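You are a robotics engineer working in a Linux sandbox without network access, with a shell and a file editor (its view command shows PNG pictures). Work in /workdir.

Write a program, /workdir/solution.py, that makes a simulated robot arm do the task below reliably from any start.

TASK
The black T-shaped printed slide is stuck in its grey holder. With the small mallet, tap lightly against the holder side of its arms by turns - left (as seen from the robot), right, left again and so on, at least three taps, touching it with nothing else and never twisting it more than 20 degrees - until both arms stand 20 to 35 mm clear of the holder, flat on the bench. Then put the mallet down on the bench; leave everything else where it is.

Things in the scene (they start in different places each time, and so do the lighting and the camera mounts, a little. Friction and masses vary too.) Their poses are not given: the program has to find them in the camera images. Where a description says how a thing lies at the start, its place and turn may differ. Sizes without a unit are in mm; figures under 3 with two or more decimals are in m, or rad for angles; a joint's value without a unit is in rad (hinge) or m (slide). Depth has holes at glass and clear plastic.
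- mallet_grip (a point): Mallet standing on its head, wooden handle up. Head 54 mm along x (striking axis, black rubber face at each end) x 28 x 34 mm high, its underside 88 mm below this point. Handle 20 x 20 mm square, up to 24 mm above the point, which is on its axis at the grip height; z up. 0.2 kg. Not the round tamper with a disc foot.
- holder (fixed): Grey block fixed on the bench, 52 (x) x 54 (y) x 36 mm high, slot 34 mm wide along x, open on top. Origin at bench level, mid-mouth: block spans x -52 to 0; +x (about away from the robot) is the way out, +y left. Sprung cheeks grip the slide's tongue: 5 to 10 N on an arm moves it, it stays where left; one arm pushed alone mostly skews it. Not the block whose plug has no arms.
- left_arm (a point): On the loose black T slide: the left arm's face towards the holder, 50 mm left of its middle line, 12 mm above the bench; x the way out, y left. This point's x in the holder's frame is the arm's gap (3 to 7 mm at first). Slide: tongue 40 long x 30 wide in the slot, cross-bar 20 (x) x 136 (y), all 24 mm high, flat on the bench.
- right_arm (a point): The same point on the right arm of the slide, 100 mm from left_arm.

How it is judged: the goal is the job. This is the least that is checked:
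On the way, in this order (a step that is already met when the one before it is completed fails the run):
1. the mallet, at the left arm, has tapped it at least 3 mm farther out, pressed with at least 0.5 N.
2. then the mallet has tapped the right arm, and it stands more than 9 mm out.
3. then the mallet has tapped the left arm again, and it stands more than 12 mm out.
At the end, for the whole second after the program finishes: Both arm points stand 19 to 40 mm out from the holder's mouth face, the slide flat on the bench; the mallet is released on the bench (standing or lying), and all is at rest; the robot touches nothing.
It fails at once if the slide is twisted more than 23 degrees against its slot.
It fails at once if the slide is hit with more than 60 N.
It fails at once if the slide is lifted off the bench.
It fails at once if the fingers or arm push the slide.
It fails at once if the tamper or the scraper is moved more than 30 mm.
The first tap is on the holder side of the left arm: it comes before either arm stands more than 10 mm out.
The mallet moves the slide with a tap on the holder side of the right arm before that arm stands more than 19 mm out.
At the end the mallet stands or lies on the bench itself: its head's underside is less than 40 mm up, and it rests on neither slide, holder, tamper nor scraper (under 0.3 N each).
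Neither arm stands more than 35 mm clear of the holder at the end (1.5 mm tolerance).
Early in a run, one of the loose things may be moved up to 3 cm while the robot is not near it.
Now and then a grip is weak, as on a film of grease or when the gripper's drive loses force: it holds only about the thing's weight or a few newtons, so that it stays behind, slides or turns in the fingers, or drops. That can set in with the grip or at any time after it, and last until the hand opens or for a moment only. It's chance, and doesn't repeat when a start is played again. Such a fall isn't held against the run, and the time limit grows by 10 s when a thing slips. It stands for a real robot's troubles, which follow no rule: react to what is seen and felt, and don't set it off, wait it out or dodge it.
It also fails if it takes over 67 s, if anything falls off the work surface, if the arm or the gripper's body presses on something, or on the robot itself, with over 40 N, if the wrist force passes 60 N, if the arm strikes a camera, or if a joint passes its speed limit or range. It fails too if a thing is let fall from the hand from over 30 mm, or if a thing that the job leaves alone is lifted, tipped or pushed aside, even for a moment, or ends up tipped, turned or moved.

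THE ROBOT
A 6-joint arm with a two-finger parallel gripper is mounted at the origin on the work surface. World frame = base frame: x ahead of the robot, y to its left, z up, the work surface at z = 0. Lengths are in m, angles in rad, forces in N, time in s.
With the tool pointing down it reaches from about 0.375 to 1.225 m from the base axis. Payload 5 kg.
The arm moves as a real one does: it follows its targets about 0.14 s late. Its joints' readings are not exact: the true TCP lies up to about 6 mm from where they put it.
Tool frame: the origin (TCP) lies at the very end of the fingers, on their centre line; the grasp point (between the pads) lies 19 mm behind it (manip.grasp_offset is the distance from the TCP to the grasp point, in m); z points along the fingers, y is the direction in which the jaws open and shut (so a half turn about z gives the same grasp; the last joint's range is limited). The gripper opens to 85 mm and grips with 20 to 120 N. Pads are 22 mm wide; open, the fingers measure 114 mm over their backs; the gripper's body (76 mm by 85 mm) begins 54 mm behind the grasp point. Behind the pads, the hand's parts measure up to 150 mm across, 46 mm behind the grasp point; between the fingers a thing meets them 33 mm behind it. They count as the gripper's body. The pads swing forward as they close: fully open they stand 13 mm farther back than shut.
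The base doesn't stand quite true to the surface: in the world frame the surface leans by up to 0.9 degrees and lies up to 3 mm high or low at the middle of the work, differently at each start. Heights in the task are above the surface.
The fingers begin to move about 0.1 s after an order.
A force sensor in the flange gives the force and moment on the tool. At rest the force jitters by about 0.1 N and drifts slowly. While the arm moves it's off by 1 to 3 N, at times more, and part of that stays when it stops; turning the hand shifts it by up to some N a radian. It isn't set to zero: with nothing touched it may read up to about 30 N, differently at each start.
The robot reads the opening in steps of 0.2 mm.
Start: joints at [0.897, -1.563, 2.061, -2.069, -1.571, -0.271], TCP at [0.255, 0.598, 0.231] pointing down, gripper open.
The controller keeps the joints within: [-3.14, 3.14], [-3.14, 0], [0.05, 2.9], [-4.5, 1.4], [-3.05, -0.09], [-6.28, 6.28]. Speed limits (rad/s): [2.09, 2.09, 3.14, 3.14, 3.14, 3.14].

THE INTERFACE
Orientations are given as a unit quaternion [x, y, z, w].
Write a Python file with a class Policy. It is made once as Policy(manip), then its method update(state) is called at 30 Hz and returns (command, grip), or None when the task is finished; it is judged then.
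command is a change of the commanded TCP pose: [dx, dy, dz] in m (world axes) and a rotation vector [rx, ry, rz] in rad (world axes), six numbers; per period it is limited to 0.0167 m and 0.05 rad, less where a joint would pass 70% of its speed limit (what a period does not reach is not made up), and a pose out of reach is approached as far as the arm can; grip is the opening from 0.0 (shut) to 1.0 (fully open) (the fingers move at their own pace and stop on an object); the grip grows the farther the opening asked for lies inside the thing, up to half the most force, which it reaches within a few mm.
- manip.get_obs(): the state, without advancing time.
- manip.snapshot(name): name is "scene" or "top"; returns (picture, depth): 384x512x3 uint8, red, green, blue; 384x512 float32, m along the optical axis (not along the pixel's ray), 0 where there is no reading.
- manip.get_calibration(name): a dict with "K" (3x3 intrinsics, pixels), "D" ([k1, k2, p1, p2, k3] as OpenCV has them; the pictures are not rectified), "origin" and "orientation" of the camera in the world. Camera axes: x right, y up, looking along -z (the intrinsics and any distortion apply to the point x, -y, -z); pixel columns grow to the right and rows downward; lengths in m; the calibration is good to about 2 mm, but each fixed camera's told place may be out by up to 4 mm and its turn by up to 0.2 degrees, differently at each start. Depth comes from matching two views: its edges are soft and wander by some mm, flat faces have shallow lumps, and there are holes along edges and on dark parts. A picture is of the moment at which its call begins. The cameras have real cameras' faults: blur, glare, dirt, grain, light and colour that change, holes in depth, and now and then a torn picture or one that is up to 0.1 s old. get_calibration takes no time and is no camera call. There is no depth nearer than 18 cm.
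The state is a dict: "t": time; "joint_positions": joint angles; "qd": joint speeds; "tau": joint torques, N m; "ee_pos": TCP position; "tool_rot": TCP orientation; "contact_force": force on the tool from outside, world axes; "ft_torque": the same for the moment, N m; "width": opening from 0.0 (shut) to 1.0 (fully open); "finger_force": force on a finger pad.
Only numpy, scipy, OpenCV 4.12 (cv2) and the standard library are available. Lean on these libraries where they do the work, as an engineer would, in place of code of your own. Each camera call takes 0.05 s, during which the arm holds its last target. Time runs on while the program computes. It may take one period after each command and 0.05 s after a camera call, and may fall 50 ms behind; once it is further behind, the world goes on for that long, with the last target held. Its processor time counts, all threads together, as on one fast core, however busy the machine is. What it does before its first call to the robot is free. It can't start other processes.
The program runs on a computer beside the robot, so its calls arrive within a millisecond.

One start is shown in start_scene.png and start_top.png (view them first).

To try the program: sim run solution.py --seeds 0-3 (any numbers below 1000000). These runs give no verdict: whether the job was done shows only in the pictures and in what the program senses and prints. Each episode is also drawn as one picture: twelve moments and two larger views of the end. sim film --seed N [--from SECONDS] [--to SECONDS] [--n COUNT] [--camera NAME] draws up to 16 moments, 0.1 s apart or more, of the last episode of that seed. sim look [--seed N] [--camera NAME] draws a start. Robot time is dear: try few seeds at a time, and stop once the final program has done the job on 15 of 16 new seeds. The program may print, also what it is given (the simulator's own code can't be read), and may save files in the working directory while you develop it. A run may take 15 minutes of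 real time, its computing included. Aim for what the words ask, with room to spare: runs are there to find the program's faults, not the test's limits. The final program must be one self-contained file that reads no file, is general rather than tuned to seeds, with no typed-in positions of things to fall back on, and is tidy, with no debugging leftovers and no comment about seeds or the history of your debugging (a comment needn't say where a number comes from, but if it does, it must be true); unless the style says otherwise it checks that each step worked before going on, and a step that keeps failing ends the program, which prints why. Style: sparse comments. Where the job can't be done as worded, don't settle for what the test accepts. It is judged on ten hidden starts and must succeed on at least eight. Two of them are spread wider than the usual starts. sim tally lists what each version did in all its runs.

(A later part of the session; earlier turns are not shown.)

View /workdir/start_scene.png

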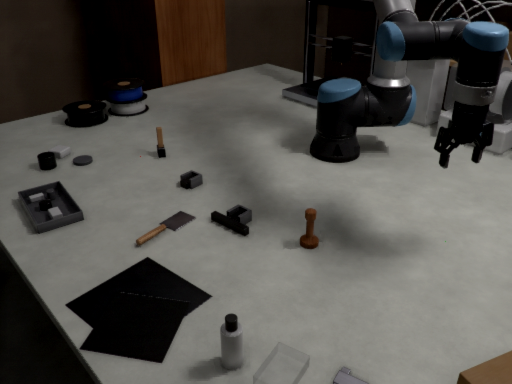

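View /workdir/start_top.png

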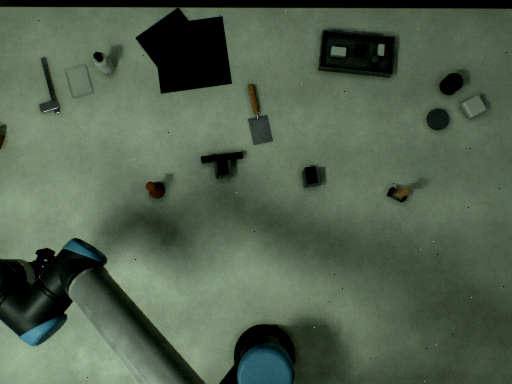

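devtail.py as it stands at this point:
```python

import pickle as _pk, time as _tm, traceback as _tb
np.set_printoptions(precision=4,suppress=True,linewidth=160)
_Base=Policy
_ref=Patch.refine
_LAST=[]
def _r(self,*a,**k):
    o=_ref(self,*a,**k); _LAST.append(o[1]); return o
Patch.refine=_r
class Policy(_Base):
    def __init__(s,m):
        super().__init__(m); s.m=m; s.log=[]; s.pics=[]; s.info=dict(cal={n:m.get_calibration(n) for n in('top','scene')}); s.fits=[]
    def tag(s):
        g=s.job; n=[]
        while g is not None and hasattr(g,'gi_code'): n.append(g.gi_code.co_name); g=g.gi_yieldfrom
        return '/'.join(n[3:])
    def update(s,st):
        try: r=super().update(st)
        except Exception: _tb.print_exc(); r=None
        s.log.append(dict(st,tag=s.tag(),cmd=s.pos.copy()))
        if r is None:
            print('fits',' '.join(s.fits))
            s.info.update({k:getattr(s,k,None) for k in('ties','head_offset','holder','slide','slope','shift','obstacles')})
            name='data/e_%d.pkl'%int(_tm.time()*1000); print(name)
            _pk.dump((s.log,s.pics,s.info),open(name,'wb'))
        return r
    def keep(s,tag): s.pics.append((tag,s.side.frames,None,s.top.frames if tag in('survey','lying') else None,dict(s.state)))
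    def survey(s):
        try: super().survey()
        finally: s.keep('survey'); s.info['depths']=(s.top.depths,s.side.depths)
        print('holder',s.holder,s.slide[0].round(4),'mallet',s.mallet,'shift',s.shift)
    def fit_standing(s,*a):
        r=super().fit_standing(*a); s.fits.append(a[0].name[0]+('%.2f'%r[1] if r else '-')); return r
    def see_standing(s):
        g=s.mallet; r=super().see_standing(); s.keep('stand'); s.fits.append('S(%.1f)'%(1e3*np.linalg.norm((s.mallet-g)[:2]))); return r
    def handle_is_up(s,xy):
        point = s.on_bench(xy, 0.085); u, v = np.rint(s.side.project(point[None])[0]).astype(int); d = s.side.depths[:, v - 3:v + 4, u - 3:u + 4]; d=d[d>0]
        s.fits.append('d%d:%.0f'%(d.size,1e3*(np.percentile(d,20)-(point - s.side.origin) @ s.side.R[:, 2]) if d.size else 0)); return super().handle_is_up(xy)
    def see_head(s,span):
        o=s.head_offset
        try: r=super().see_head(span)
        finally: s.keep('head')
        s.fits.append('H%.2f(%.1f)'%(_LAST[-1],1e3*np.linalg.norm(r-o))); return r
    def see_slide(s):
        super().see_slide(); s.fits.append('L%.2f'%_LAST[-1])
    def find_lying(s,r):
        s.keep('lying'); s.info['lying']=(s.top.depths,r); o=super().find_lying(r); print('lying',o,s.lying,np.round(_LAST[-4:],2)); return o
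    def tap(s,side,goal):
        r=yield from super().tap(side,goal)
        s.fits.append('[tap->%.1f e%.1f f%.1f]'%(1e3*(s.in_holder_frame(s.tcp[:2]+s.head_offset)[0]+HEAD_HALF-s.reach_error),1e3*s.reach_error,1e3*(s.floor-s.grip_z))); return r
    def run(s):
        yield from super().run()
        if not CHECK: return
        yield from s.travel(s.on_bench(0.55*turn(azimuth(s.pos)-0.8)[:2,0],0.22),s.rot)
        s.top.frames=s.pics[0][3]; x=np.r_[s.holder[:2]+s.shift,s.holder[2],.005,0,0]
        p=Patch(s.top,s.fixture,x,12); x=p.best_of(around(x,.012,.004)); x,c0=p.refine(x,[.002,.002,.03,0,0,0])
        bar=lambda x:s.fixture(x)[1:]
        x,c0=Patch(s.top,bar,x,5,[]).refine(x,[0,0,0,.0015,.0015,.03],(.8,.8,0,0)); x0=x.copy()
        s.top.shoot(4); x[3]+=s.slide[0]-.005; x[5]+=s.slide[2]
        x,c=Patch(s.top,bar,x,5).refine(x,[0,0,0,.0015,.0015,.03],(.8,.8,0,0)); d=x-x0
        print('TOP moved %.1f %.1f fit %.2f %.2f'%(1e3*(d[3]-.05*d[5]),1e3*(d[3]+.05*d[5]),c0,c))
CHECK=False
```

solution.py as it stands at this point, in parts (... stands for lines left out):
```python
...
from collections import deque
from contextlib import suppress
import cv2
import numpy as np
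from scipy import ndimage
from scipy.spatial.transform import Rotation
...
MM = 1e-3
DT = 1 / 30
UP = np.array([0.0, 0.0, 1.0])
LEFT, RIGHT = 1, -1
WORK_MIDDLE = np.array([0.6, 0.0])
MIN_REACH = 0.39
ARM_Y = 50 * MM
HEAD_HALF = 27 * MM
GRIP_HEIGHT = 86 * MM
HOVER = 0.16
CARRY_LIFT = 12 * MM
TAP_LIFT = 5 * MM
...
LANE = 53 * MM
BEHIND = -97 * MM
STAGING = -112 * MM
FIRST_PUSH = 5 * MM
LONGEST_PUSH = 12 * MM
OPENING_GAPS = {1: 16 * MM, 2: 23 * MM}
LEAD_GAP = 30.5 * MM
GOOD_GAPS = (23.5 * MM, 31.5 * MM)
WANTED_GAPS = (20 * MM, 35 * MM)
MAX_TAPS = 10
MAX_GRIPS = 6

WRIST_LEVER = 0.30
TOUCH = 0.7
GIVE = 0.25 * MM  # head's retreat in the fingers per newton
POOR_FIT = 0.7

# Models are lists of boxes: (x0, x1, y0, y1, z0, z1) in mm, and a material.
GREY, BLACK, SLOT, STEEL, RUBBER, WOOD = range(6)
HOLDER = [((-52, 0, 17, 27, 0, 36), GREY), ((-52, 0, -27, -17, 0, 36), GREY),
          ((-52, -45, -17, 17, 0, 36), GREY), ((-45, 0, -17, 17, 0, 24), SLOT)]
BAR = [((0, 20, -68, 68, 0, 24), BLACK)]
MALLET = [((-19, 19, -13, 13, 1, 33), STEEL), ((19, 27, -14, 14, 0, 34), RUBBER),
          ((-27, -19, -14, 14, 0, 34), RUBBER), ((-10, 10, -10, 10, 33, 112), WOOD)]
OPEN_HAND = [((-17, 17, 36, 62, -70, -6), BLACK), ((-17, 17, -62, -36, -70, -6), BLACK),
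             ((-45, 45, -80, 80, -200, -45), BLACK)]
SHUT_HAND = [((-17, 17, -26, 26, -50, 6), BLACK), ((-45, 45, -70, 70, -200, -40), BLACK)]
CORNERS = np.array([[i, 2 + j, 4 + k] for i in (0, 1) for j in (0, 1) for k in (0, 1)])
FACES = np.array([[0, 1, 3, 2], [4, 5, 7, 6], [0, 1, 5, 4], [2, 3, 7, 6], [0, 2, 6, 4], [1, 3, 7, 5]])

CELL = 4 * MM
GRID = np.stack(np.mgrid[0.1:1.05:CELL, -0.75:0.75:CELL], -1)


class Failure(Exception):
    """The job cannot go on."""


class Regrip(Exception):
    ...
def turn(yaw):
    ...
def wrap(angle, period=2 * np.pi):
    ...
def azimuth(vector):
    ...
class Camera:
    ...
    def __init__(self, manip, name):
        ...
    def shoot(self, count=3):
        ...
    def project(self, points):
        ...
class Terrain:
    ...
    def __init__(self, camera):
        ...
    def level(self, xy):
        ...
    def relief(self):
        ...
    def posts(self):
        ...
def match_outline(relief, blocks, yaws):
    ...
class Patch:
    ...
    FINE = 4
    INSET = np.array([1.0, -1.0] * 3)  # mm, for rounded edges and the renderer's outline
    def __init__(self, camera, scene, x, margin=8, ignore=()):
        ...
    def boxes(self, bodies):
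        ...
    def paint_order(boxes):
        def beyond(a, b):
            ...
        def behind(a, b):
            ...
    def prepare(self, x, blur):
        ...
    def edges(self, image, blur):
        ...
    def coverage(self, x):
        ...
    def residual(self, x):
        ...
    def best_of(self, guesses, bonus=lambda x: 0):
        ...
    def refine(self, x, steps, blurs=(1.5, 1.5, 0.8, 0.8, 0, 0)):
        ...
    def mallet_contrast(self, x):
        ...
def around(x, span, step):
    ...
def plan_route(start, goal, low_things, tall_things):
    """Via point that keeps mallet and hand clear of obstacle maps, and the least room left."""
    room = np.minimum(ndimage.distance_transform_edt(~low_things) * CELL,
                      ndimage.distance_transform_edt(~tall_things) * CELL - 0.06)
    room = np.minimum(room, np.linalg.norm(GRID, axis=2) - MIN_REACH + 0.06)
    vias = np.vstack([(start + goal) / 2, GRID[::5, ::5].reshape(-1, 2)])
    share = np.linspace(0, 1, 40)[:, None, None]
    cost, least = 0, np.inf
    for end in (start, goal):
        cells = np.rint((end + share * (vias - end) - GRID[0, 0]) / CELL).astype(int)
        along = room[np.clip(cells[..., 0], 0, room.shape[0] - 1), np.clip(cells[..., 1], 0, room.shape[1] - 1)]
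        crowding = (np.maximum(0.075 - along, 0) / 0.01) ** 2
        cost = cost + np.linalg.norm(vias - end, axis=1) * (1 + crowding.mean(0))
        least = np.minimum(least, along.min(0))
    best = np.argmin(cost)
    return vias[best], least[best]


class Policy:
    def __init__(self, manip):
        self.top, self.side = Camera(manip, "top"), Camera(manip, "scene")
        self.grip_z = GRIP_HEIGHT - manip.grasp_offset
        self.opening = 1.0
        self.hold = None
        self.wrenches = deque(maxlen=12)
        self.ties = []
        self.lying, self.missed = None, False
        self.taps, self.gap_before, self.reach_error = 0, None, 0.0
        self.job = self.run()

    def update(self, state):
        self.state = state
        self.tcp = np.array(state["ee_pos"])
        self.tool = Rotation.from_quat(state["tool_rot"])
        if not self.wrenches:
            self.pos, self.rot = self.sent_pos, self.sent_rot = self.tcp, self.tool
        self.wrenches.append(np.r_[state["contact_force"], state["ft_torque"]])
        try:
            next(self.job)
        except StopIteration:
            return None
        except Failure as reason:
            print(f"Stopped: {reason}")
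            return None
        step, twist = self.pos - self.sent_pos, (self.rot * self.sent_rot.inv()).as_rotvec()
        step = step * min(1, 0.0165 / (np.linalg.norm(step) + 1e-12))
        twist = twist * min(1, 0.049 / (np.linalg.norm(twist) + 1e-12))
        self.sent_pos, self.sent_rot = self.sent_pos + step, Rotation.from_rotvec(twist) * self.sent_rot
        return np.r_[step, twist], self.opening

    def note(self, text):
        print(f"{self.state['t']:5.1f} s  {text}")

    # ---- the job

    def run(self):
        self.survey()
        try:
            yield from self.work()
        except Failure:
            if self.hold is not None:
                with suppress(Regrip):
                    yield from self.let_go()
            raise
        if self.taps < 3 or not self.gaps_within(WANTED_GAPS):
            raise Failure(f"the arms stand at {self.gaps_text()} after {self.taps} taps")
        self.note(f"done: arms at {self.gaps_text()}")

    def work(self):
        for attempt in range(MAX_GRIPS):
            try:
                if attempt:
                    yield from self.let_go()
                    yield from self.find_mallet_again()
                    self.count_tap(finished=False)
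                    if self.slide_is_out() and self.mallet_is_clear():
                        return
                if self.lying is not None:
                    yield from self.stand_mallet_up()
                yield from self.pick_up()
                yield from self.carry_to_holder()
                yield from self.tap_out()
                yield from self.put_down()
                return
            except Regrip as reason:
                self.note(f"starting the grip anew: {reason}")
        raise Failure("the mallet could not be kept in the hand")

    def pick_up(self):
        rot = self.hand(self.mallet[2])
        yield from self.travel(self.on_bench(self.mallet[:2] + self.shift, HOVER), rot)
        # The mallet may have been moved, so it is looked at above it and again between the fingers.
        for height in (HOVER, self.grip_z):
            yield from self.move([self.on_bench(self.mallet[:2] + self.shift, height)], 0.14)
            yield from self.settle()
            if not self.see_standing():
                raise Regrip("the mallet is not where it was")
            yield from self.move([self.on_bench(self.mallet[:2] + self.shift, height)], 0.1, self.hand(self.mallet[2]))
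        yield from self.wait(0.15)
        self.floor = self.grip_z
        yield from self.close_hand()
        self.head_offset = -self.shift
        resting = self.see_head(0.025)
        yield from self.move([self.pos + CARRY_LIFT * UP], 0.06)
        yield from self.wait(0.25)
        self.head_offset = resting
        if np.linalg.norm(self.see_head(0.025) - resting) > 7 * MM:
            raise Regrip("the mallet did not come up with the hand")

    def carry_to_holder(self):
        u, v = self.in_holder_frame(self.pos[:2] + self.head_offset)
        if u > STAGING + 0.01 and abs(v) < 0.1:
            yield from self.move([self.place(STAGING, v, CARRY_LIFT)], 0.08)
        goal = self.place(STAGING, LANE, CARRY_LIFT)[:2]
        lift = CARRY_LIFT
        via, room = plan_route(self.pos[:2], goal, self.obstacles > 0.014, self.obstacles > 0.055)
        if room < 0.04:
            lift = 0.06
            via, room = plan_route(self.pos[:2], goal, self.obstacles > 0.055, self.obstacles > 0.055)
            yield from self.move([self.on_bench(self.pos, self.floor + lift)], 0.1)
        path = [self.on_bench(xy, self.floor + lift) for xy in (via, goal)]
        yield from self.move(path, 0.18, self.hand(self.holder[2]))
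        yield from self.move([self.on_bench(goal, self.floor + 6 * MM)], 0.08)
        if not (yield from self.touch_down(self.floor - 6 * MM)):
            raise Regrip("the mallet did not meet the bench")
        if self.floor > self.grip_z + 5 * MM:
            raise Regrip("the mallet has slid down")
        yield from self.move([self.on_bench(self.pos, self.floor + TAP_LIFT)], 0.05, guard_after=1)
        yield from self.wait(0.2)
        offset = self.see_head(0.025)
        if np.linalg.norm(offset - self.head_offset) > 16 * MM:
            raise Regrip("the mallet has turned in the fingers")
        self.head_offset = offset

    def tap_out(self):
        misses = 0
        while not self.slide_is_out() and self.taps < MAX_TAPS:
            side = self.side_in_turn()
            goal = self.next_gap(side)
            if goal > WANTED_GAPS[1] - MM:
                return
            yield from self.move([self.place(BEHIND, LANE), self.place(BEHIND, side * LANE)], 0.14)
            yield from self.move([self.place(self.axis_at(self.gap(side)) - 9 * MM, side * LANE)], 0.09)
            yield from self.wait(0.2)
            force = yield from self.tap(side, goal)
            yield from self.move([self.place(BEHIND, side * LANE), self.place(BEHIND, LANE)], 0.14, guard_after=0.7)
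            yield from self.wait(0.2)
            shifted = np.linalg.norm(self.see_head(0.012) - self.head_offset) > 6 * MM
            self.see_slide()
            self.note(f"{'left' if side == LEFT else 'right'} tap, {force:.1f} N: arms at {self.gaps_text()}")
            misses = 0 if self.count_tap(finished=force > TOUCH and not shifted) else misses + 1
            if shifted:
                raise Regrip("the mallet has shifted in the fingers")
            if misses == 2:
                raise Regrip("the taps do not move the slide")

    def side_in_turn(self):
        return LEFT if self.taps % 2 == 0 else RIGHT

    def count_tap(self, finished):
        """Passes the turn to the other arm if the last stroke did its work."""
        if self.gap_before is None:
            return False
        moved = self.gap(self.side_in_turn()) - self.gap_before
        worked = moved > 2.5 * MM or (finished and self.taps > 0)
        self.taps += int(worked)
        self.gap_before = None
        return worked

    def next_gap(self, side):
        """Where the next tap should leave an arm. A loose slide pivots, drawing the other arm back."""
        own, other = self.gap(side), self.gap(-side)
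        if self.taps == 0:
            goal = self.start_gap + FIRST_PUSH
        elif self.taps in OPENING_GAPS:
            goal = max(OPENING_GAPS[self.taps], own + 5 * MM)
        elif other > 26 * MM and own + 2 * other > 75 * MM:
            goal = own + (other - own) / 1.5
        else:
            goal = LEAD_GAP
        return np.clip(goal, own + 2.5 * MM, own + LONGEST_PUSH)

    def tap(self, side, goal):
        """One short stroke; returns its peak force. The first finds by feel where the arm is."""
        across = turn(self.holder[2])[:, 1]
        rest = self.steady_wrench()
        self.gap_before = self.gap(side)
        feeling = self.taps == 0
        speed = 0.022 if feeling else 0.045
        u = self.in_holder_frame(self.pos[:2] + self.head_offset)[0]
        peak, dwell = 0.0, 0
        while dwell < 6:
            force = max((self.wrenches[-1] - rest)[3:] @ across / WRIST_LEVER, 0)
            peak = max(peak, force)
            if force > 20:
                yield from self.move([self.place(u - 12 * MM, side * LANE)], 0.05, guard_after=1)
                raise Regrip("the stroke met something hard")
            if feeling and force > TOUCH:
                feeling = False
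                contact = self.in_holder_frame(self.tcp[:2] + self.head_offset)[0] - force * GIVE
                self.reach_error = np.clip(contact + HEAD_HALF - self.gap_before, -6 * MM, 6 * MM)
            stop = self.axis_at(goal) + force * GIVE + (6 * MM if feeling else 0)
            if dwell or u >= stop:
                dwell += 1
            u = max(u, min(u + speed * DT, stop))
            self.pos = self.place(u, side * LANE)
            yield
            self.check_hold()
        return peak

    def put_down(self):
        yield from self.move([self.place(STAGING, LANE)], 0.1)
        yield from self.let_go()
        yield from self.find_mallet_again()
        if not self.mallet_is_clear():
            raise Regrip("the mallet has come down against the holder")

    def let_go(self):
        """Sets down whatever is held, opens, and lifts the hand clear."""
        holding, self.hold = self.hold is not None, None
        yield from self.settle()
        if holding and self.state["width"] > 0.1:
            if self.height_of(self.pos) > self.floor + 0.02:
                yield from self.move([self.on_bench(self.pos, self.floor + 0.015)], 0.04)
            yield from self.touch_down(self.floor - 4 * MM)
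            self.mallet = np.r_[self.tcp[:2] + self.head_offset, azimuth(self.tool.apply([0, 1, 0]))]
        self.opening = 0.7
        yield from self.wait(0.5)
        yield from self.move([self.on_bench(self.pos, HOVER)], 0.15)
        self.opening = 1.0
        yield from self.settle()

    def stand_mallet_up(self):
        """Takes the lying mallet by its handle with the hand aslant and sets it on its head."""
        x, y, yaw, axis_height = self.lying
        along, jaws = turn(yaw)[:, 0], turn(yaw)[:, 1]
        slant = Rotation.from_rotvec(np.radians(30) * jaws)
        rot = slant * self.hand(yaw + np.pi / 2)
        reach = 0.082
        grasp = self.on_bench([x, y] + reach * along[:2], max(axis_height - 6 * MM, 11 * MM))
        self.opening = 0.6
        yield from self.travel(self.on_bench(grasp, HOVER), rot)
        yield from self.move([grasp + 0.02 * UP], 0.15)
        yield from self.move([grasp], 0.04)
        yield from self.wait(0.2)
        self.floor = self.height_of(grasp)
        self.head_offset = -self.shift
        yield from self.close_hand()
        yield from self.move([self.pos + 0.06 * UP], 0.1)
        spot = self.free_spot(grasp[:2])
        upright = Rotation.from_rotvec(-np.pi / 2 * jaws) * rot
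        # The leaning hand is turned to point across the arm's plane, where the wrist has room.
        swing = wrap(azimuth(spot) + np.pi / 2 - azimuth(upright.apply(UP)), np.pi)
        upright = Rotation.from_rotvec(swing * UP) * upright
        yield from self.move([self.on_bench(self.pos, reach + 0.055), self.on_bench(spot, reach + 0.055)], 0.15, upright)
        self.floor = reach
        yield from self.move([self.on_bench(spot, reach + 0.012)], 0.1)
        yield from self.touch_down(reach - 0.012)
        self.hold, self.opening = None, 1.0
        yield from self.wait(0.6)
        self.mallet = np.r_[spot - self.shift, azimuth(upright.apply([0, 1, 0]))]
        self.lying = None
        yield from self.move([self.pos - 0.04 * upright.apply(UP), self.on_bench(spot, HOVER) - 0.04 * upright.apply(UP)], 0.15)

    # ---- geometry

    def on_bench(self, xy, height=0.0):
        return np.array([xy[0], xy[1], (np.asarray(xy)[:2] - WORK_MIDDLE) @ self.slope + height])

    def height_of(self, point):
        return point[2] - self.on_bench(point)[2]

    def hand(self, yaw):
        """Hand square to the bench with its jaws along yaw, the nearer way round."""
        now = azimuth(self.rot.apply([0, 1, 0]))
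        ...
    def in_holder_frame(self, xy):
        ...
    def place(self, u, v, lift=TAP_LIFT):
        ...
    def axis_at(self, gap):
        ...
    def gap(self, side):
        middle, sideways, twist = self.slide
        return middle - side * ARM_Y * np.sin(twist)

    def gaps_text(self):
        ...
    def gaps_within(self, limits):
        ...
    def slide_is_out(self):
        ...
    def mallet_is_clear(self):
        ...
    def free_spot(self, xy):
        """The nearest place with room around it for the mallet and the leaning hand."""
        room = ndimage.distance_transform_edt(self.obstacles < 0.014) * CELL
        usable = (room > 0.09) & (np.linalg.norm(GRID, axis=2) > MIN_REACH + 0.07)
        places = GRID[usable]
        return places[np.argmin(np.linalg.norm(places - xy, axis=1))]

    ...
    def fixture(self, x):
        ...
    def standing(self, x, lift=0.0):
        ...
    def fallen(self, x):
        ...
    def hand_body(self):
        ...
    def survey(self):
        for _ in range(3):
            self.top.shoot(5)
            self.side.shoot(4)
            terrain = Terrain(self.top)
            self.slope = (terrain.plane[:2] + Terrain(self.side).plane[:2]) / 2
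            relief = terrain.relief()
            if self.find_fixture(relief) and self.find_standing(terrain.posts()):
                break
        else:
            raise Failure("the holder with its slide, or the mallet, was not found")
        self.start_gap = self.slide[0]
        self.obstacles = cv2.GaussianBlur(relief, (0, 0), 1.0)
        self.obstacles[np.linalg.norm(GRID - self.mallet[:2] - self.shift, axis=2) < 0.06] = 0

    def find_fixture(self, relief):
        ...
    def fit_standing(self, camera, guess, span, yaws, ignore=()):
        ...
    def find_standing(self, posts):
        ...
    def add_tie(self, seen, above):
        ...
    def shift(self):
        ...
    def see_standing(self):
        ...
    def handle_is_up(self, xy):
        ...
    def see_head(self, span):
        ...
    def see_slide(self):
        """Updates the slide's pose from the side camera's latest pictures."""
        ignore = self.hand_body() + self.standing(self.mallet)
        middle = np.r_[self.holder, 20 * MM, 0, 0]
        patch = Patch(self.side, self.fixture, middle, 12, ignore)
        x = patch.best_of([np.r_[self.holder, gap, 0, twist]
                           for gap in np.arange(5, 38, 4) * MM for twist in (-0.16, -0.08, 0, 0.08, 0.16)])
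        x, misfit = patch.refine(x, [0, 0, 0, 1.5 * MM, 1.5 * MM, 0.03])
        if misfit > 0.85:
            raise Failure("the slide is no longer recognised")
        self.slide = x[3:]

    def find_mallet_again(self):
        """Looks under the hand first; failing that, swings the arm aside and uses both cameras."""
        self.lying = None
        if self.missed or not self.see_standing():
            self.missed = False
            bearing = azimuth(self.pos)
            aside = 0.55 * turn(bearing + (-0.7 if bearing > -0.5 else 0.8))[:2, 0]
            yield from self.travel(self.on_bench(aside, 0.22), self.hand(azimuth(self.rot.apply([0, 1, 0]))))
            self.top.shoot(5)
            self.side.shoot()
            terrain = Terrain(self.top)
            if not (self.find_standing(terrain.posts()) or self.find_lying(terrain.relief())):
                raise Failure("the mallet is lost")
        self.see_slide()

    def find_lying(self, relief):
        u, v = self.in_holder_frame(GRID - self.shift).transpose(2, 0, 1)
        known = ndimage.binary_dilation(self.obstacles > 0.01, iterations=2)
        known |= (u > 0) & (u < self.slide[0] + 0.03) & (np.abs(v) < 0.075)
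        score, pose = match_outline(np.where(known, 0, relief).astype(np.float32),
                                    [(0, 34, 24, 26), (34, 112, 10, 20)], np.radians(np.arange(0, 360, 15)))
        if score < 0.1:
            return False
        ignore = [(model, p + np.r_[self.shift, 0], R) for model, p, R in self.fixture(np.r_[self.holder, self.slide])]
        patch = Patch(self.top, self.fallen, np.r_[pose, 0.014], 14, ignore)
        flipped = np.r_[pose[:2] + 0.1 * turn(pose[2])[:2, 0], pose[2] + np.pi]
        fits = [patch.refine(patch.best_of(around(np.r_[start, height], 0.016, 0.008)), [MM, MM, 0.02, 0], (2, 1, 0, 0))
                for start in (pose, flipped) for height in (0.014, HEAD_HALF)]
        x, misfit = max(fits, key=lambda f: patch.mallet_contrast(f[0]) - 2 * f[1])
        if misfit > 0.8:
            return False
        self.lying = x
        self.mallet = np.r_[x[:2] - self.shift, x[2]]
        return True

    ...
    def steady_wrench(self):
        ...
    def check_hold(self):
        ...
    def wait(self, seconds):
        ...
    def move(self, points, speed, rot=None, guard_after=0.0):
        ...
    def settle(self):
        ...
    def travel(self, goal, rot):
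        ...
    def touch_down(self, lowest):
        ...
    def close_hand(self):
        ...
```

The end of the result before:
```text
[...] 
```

```bash
cd /workdir; python3 - <<'E'
s=open('solution.py').read()
def rep(a,b):
    global s
    assert a in s,a
    s=s.replace(a,b)
rep('''                    yield from self.find_mallet_again()
                    self.count_tap(finished=False)
                    if self.slide_is_out() and self.mallet_is_clear():
                        return
''','''                    if self.lying is None or self.missed:
                        yield from self.find_mallet_again()
                    if self.slide_is_out() and self.mallet_is_clear():
                        yield from self.withdraw()
                        return
''')
a=s.index("    def pick_up"); b=s.index("        self.floor = self.grip_z\n")
s=s[:a]+'''    def pick_up(self):
        def above(height):
            return self.on_bench(self.mallet[:2] + self.shift, height)

        if self.height_of(self.pos) > self.grip_z + 0.03:
            # The mallet may have been moved, so it is looked at from above it and again between the fingers.
            yield from self.travel(above(HOVER), self.hand(self.mallet[2]))
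            if not self.see_standing():
                raise Regrip("the mallet is not where it was")
            yield from self.move([above(HOVER), above(self.grip_z)], 0.14, self.hand(self.mallet[2]))
            yield from self.settle()
            if not self.see_standing():
                raise Regrip("the mallet is not between the fingers")
        yield from self.move([above(self.grip_z)], 0.1, self.hand(self.mallet[2]))
        yield from self.settle()
'''+s[b:]
rep('''        self.head_offset = offset

''','''        self.head_offset = offset
        self.see_slide()
        self.count_tap(finished=False)

''')
rep('''        yield from self.let_go()
        yield from self.find_mallet_again()
        if not self.mallet_is_clear():
            raise Regrip("the mallet has come down against the holder")
''','''        yield from self.let_go()
        yield from self.withdraw()
        yield from self.find_mallet_again()
        if not self.mallet_is_clear():
            raise Regrip("the mallet has come down against the holder")
        self.see_slide()
''')
rep('''        """Sets down whatever is held, opens, and lifts the hand clear."""''','''        """Sets down whatever is held and opens the hand."""''')
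rep('''        self.opening = 0.7
        yield from self.wait(0.5)
        yield from self.move([self.on_bench(self.pos, HOVER)], 0.15)
        self.opening = 1.0
        yield from self.settle()
''','''        self.opening = 1.0 if self.height_of(self.pos) > 0.05 else 0.6
        for _ in range(25):
            yield
            if self.state["width"] > self.opening - 0.05:
                break

    def withdraw(self):
        if self.height_of(self.pos) < HOVER - 0.01:
            yield from self.move([self.on_bench(self.pos, HOVER)], 0.15)
            yield from self.settle()
        self.opening = 1.0
''')
a=s.index("    def stand_mallet_up"); b=s.index("    # ---- geometry")
s=s[:a]+'''    def stand_mallet_up(self):
        """Takes the lying mallet by its handle with the hand aslant and sets it on its head."""
        x, y, yaw, axis_height = self.lying
        along, jaws = turn(yaw)[:, 0], turn(yaw)[:, 1]
        reach = 0.082
        grasp = self.on_bench([x, y] + reach * along[:2], max(axis_height - 6 * MM, 11 * MM))
        slants = [a for a in np.radians([30, 20, 12]) if np.hypot(*(grasp + HAND_LENGTH * np.sin(a) * along)[:2]) > 0.35]
        if not slants:
            raise Failure("the mallet has fallen too near the base")
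        rot = Rotation.from_rotvec(slants[0] * jaws) * self.hand(yaw + np.pi / 2)
        if np.linalg.norm(self.pos - grasp) > 0.02:
            yield from self.withdraw()
            self.opening = 0.6
            yield from self.travel(self.on_bench(grasp, HOVER), rot)
            yield from self.move([grasp + 0.015 * UP], 0.18)
        yield from self.move([grasp], 0.04)
        self.floor, self.head_offset = self.height_of(grasp), -self.shift
        yield from self.close_hand()
        yield from self.move([self.pos + 5 * MM * UP], 0.05)
        self.lying = None
        spot = self.free_spot(grasp[:2])
        upright = Rotation.from_rotvec(-np.pi / 2 * jaws) * rot
        # The leaning hand is turned to point across the arm's plane, where the wrist has room.
        swing = wrap(azimuth(spot) + np.pi / 2 - azimuth(upright.apply(UP)), np.pi)
        upright = Rotation.from_rotvec(swing * UP) * upright
        yield from self.move([self.pos + 0.06 * UP], 0.15)
        yield from self.move([self.on_bench(xy, reach + 0.055) for xy in (self.pos, spot)], 0.15, upright)
        self.floor = reach
        yield from self.move([self.on_bench(spot, reach + 0.012)], 0.1)
        if not (yield from self.touch_down(reach - 0.012)):
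            raise Regrip("the mallet did not meet the bench")
        self.mallet = np.r_[spot - self.shift, azimuth(upright.apply([0, 1, 0]))]
        self.hold = None
        yield from self.let_go()
        back = -0.03 * upright.apply(UP)
        yield from self.move([self.pos + back, self.on_bench(spot, HOVER) + back], 0.15)

'''+s[b:]
rep("WRIST_LEVER = 0.30\n","HAND_LENGTH = 0.27  # TCP to wrist axis\nWRIST_LEVER = 0.30  # mallet face to force sensor\n")
rep('''        room = ndimage.distance_transform_edt(self.obstacles < 0.014) * CELL
        usable = (room > 0.09) & (np.linalg.norm(GRID, axis=2) > MIN_REACH + 0.07)
        places = GRID[usable]
''','''        low, tall = (ndimage.distance_transform_edt(self.obstacles < h) * CELL for h in (LOW_THING, TALL_THING))
        places = GRID[(low > 0.08) & (tall > 0.2) & (np.linalg.norm(GRID, axis=2) > MIN_REACH + 0.08)]
''')
rep("self.obstacles > 0.014, self.obstacles > 0.055)","self.obstacles > LOW_THING, self.obstacles > TALL_THING)")
rep("self.obstacles > 0.055, self.obstacles > 0.055)","self.obstacles > TALL_THING, self.obstacles > TALL_THING)")
rep("CELL = 4 * MM\n","LOW_THING, TALL_THING = 14 * MM, 55 * MM\nCELL = 4 * MM\n")
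a=s.index("    def find_mallet_again"); b=s.index("    def find_lying")
s=s[:a]+'''    def find_mallet_again(self):
        """Looks between the fingers, then under the raised hand, then with the arm swung aside."""
        self.lying = None
        missed, self.missed = self.missed, False
        if not missed and self.opening == 1.0 and self.see_standing():
            return
        yield from self.withdraw()
        if not missed and self.see_standing():
            return
        bearing = azimuth(self.pos)
        aside = 0.55 * turn(bearing + (-0.7 if bearing > -0.5 else 0.8))[:2, 0]
        yield from self.travel(self.on_bench(aside, 0.22), self.hand(azimuth(self.rot.apply([0, 1, 0]))))
        for _ in range(2):
            self.top.shoot(5)
            self.side.shoot()
            terrain = Terrain(self.top)
            if self.find_standing(terrain.posts()) or self.find_lying(terrain.relief()):
                return
        raise Failure("the mallet is lost")

'''+s[b:]
rep('''        self.slide = x[3:]

''','''        if self.gap_bias is None:  # nothing has touched the slide since both cameras measured it
            self.gap_bias = np.clip(x[3] - self.slide[0], -3 * MM, 3 * MM)
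        self.slide = x[3:]

''')
rep('''        middle, sideways, twist = self.slide
        return middle - side''','''        middle, _, twist = self.slide
        return middle - (self.gap_bias or 0.0) - side''')
rep("        self.start_gap = self.slide[0]\n","")
rep("self.taps, self.gap_before, self.reach_error = 0, None, 0.0","self.taps, self.reach_error = 0, 0.0\n        self.start_gap = self.gap_before = self.gap_bias = None")
rep('''        if self.taps == 0:
            goal =''','''        if self.start_gap is None:
            self.start_gap = own
        if self.taps == 0:
            goal =''')
open('solution.py','w').write(s)
s=open('devtail.py').read()
s=s.replace("s.fits.append('L%.2f'%_LAST[-1])","s.fits.append('L%.2f'%_LAST[-1]+('' if s.taps or s.gap_before else '(b%.1f tw%.3f)'%(1e3*s.gap_bias,s.slide[2])))").replace("CHECK=False","CHECK=True")
s=s.replace("""        print('TOP moved %.1f %.1f fit %.2f %.2f'""","""        print('TOP moved %.1f %.1f fit %.2f %.2f'""")
open('devtail.py','w').write(s)
E
cat solution.py devtail.py > dev.py; sim run dev.py --seeds 10-17 | cut -c1-700
```

```text
seed 10: ran (44.22 s, 1.5 s of it while the program computed)
  peaks (forces smoothed over 0.04 s; joint_speed as a share of its limit): {'wrist_N': 18.13, 'joint_speed': 0.44}
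  printed:
    holder [ 0.5428  0.061  -0.2476] 0.0065 mallet [0.4339 0.4487 0.4694] shift [-0.0024 -0.0038]
      6.7 s  starting the grip anew: the grip has given way
     19.9 s  left tap, 3.8 N: arms at 10.9 and 11.4 mm
     25.0 s  right tap, 3.4 N: arms at 15.4 and 15.5 mm
     28.3 s  left tap, 3.5 N: arms at 23.0 and 18.3 mm
     33.7 s  right tap, 3.0 N: arms at 16.0 and 30.2 mm
     37.0 s  left tap, 1.0 N: arms at 25.7 and 26.0 mm
     40.7 s  done: arms at 25.7 and 25.6 mm
    TOP moved 18.7 19.6 fit 0.37 0.41
    fits s- s0.12 t-0.02 s0.07 d122:-7 S(0.7) s-0.10 d87:-71 S(0.6) H0.23(1.4) H0.29(0.6) s-0.12 d125:-64 S(3.0) H0.26(0.9) H0.31(2.8) H0.35(2.9) L0.28(b0.6 tw0.002) [tap->11.7 e0.6 f-0.7] H0.37(3.6) L0.25 [tap->16.6 e0.6 f-0.7] H0.37(4.2) L0.27 [tap->23.2 e0.6 f-0.7] H0.36(1.9) L0.25 [tap->30.3 e0.6 f-0.7] H0.37(4.6) L0.28 [tap->25.2 e0.6 f-0.7] H0.37(1.6) L0.25 s-0.03 d100:-0 S(0.5) L0.23
    data/e_1799222009965.pkl
seed 11: ran (38.33 s, 1.37 s of it while the program computed)
  peaks (forces smoothed over 0.04 s; joint_speed as a share of its limit): {'wrist_N': 11.64, 'joint_speed': 0.49}
  printed:
    holder [ 0.6265  0.1385 -0.327 ] 0.0057 mallet [0.4632 0.3283 0.6371] shift [-0.0043 -0.0009]
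     14.1 s  left tap, 3.8 N: arms at 10.2 and 10.1 mm
     19.1 s  right tap, 3.7 N: arms at 15.7 and 15.8 mm
     22.4 s  left tap, 3.5 N: arms at 23.1 and 17.8 mm
     27.8 s  right tap, 3.1 N: arms at 17.6 and 30.1 mm
     31.2 s  left tap, 1.0 N: arms at 26.2 and 26.7 mm
     34.8 s  done: arms at 26.2 and 26.7 mm
    TOP moved 20.2 20.8 fit 0.58 0.38
    fits s0.12 t0.00 s- s0.11 d116:-1 S(0.4) s0.18 d106:-57 S(0.4) H0.17(7.8) H0.16(1.2) H0.27(1.8) L0.26(b0.1 tw0.003) [tap->10.8 e0.4 f-1.3] H0.28(1.2) L0.28 [tap->16.2 e0.4 f-1.3] H0.28(0.2) L0.32 [tap->23.2 e0.4 f-1.3] H0.28(0.3) L0.30 [tap->29.8 e0.4 f-1.3] H0.28(0.3) L0.29 [tap->25.7 e0.4 f-1.3] H0.29(0.7) L0.28 s-0.01 d117:-3 S(1.6) L0.28
    data/e_1799221996834.pkl
seed 12: ran (39.93 s, 1.62 s of it while the program computed)
  peaks (forces smoothed over 0.04 s; joint_speed as a share of its limit): {'wrist_N': 19.53, 'joint_speed': 0.43}
  printed:
    holder [ 0.6172 -0.2352 -0.2308] 0.0057 mallet [ 0.3805 -0.3071  1.0111] shift [0.0023 0.006 ]
     15.9 s  left tap, 4.4 N: arms at 9.7 and 9.8 mm
     21.0 s  right tap, 4.9 N: arms at 14.0 and 16.0 mm
     24.3 s  left tap, 3.9 N: arms at 23.0 and 15.3 mm
     29.6 s  right tap, 4.0 N: arms at 22.7 and 27.1 mm
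     32.8 s  left tap, 1.2 N: arms at 25.5 and 26.0 mm
     36.4 s  done: arms at 25.5 and 25.9 mm
    TOP moved 19.5 19.9 fit 0.40 0.49
    fits s- s0.11 t-0.31 s- s0.11 d61:13 S(16.3) s0.03 d58:-57 S(0.0) H0.10(0.8) H0.14(2.4) H0.28(4.2) L0.33(b-0.8 tw-0.002) [tap->11.4 e-0.5 f-0.4] H0.28(0.6) L0.32 [tap->16.5 e-0.5 f-0.4] H0.27(0.2) L0.30 [tap->23.3 e-0.5 f-0.4] H0.28(0.2) L0.31 [tap->27.5 e-0.5 f-0.4] H0.27(0.4) L0.31 [tap->25.2 e-0.5 f-0.4] H0.27(1.3) L0.31 s-0.04 d56:10 S(1.8) L0.32
    data/e_1799221997737.pkl
seed 13: ran (46.54 s, 1.79 s of it while the program computed)
  peaks (forces smoothed over 0.04 s; joint_speed as a share of its limit): {'wrist_N': 10.86, 'joint_speed': 0.34}
  printed:
    holder [ 0.5634 -0.141  -0.168 ] 0.0065 mallet [ 0.4741 -0.3042  0.5054] shift [0.0041 0.0013]
     17.0 s  left tap, 3.3 N: arms at 9.9 and 9.3 mm
     22.0 s  right tap, 3.5 N: arms at 15.0 and 14.6 mm
     25.3 s  left tap, 3.3 N: arms at 22.7 and 16.6 mm
     30.7 s  right tap, 3.0 N: arms at 17.1 and 28.4 mm
     34.2 s  left tap, 2.2 N: arms at 28.7 and 23.3 mm
     39.4 s  right tap, 1.7 N: arms at 26.8 and 26.3 mm
     43.0 s  done: arms at 26.6 and 25.9 mm
    TOP moved 19.6 19.8 fit 0.32 0.35
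    fits s0.11 t0.08 s- s0.16 s0.16 d78:8 S(27.8) s0.18 d52:-7 S(0.5) H0.10(1.5) H0.13(0.5) H0.20(3.0) L0.14(b0.9 tw-0.003) [tap->12.0 e0.5 f-0.4] H0.18(3.0) L0.17 [tap->16.2 e0.5 f-0.4] H0.18(1.0) L0.16 [tap->23.3 e0.5 f-0.4] H0.18(1.2) L0.19 [tap->28.6 e0.5 f-0.4] H0.19(0.6) L0.17 [tap->28.9 e0.5 f-0.4] H0.19(1.3) L0.19 [tap->26.6 e0.5 f-0.4] H0.19(0.7) L0.16 s0.08 d79:4 S(1.9) L0.13
    data/e_1799222007219.pkl
seed 14: ran (56.16 s, 2.02 s of it while the program computed)
  peaks (forces smoothed over 0.04 s; joint_speed as a share of its limit): {'wrist_N': 11.75, 'joint_speed': 0.34}
  printed:
    holder [ 0.6355 -0.045   0.2514] 0.0065 mallet [ 0.5962 -0.3034 -0.2705] shift [-0.005  -0.0062]
     17.1 s  left tap, 3.4 N: arms at 11.6 and 10.9 mm
     22.2 s  right tap, 3.2 N: arms at 15.7 and 15.3 mm
     22.2 s  starting the grip anew: the mallet has shifted in the fingers
     32.9 s  left tap, 3.3 N: arms at 23.0 and 19.0 mm
     32.9 s  starting the grip anew: the mallet has shifted in the fingers
     45.6 s  right tap, 3.0 N: arms at 17.4 and 30.3 mm
     49.0 s  left tap, 0.8 N: arms at 25.4 and 26.2 mm
     52.6 s  done: arms at 25.5 and 26.2 mm
    TOP moved 19.1 19.4 fit 0.49 0.64
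    fits s0.02 t-0.09 s- s-0.04 s-0.03 d39:25 S(21.1) s-0.03 d45:24 S(0.9) H0.18(3.4) H0.28(1.1) H0.33(4.8) L0.37(b-0.0 tw0.003) [tap->11.7 e-1.4 f-1.7] H0.36(1.3) L0.31 [tap->16.2 e-1.4 f-1.7] H0.40(7.2) L0.34 s-0.06 d98:-2 S(1.6) H0.33(5.8) H0.37(2.5) H0.38(1.0) L0.33 [tap->23.1 e-1.4 f-0.6] H0.45(7.5) L0.33 s-0.08 d91:-3 S(0.7) H0.37(3.8) H0.37(4.6) H0.38(1.4) L0.34 [tap->30.6 e-1.4 f-0.5] H0.44(0.4) L0.37 [tap->25.8 e-1.4 f-0.5] H0.37(2.5) L0.35 s-0.07 d125:2 S(1.8) L0.35
    data/e_1799222059518.pkl
seed 15: ran (44.16 s, 2.31 s of it while the program computed)
  peaks (forces smoothed over 0.04 s; joint_speed as a share of its limit): {'wrist_N': 16.05, 'joint_speed': 0.45}
  printed:
    holder [ 0.5211  0.1478 -0.3201] 0.0065 mallet [0.398  0.4203 0.5055] shift [-0.0079 -0.0051]
      7.2 s  starting the grip anew: the grip has given way
     19.7 s  left tap, 4.1 N: arms at 10.4 and 10.5 mm
     24.7 s  right tap, 4.0 N: arms at 13.9 and 14.9 mm
     28.1 s  left tap, 3.8 N: arms at 22.8 and 17.6 mm
     33.4 s  right tap, 3.3 N: arms at 16.2 and 28.8 mm
     37.0 s  left tap, 2.6 N: arms at 27.9 and 23.9 mm
     40.6 s  done: arms at 28.3 and 24.0 mm
    TOP moved 21.8 18.7 fit 0.45 0.56
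    fits s- s0.02 t0.06 s0.02 d108:12 S(0.4) s-0.17 s-0.13 d75:-58 S(0.7) H0.22(1.1) H0.29(1.1) s-0.16 s-0.13 d86:-48 S(1.4) H0.25(0.6) H0.30(0.7) H0.33(3.8) L0.28(b0.4 tw0.004) [tap->11.6 e2.2 f0.1] H0.39(1.3) L0.27 [tap->15.9 e2.2 f0.1] H0.38(0.3) L0.27 [tap->23.1 e2.2 f0.1] H0.39(1.3) L0.26 [tap->29.7 e2.2 f0.1] H0.38(0.7) L0.28 [tap->28.0 e2.2 f0.1] H0.39(1.3) L0.26 s-0.06 d130:16 S(0.7) L0.25
    data/e_1799222049547.pkl
seed 16: ran (62.08 s, 1.85 s of it while the program computed)
  peaks (forces smoothed over 0.04 s; joint_speed as a share of its limit): {'wrist_N': 15.18, 'joint_speed': 0.41}
  printed:
    holder [ 0.6464 -0.2501 -0.1162] 0.0046 mallet [ 0.3865 -0.2868  1.1816] shift [-0.0052 -0.0118]
      8.6 s  starting the grip anew: the mallet did not come up with the hand
     13.6 s  starting the grip anew: the mallet did not come up with the hand
     21.0 s  starting the grip anew: the grip has given way
     32.1 s  left tap, 4.9 N: arms at 8.1 and 8.1 mm
     37.5 s  right tap, 4.2 N: arms at 10.4 and 10.8 mm
     40.8 s  left tap, 4.6 N: arms at 21.7 and 15.0 mm
     46.1 s  right tap, 2.2 N: arms at 17.1 and 24.2 mm
     49.6 s  left tap, 3.3 N: arms at 28.8 and 18.0 mm
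     54.8 s  right tap, 1.5 N: arms at 26.0 and 24.0 mm
     58.4 s  done: arms at 25.9 and 23.9 mm
    TOP moved 21.4 19.8 fit 0.38 0.35
    fits s- s0.03 t-0.07 s0.03 s0.02 d23:22 S(16.3) s-0.05 d114:-45 S(0.7) H0.12(1.1) H0.48(20.4) s-0.05 d100:-44 S(0.5) H0.13(0.8) H0.48(18.6) s-0.05 d112:-45 S(1.0) H0.13(0.5) H0.33(1.4) s-0.14 d81:9 S(3.8) H0.24(4.0) H0.29(2.7) H0.40(2.0) L0.24(b0.2 tw0.001) [tap->10.2 e-0.6 f-0.1] H0.36(0.9) L0.25 [tap->16.5 e-0.6 f-0.1] H0.36(1.8) L0.25 [tap->22.6 e-0.6 f-0.1] H0.36(2.0) L0.22 [tap->27.0 e-0.6 f-0.1] H0.37(3.1) L0.23 [tap->29.4 e-0.6 f-0.1] H0.36(0.4) L0.21 [tap->25.1 e-0.6 f-0.1] H0.36(0.2) L0.23 s-0.11 d71:7 S(0.6) L0.21
    data/e_1799222086196.pkl
seed 17: ran (43.69 s, 2.33 s of it while the program computed)
  peaks (forces smoothed over 0.04 s; joint_speed as a share of its limit): {'wrist_N': 17.14, 'joint_speed': 0.37}
  printed:
    holder [ 0.5295  0.1765 -0.0938] 0.0035 mallet [ 0.4689 -0.2522  0.6391] shift [0.002 0.013]
     19.2 s  left tap, 4.3 N: arms at 7.6 and 8.0 mm
     24.2 s  right tap, 4.2 N: arms at 14.9 and 15.9 mm
     27.6 s  left tap, 3.8 N: arms at 22.5 and 18.4 mm
     32.9 s  right tap, 3.4 N: arms at 17.8 and 30.5 mm
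     36.1 s  left tap, 1.1 N: arms at 27.0 and 27.3 mm
     39.7 s  done: arms at 27.0 and 27.4 mm
    TOP moved 22.4 24.5 fit 0.32 0.42
    fits s- s-0.36 t0.16 s-0.13 s-0.00 d46:3 S(10.4) s-0.10 d113:-72 S(0.4) H0.49(3.6) H0.44(1.9) H0.67(5.4) L0.36(b-0.3 tw0.004) [tap->8.7 e-2.1 f-3.0] H0.63(1.4) L0.34 [tap->16.2 e-2.1 f-3.0] H0.62(1.0) L0.33 [tap->23.2 e-2.1 f-3.0] H0.63(0.9) L0.38 [tap->30.4 e-2.1 f-3.0] H0.62(1.1) L0.31 [tap->25.9 e-2.1 f-3.0] H0.64(1.3) L0.40 s-0.23 s-0.23 d125:-2 S(2.6) L0.35
    data/e_1799222057319.pkl
seed 10 drawn, picture: /workdir/pics/film_39_10.png
seed 11 drawn, picture: /workdir/pics/film_39_11.png
seed 12 drawn, picture: /workdir/pics/film_39_12.png
seed 13 drawn, picture: /workdir/pics/film_39_13.png
seed 14 drawn, picture: /workdir/pics/film_39_14.png
seed 15 drawn, picture: /workdir/pics/film_39_15.png
seed 16 drawn, picture: /workdir/pics/film_39_16.png
seed 17 drawn, picture: /workdir/pics/film_39_17.png
8 run
```

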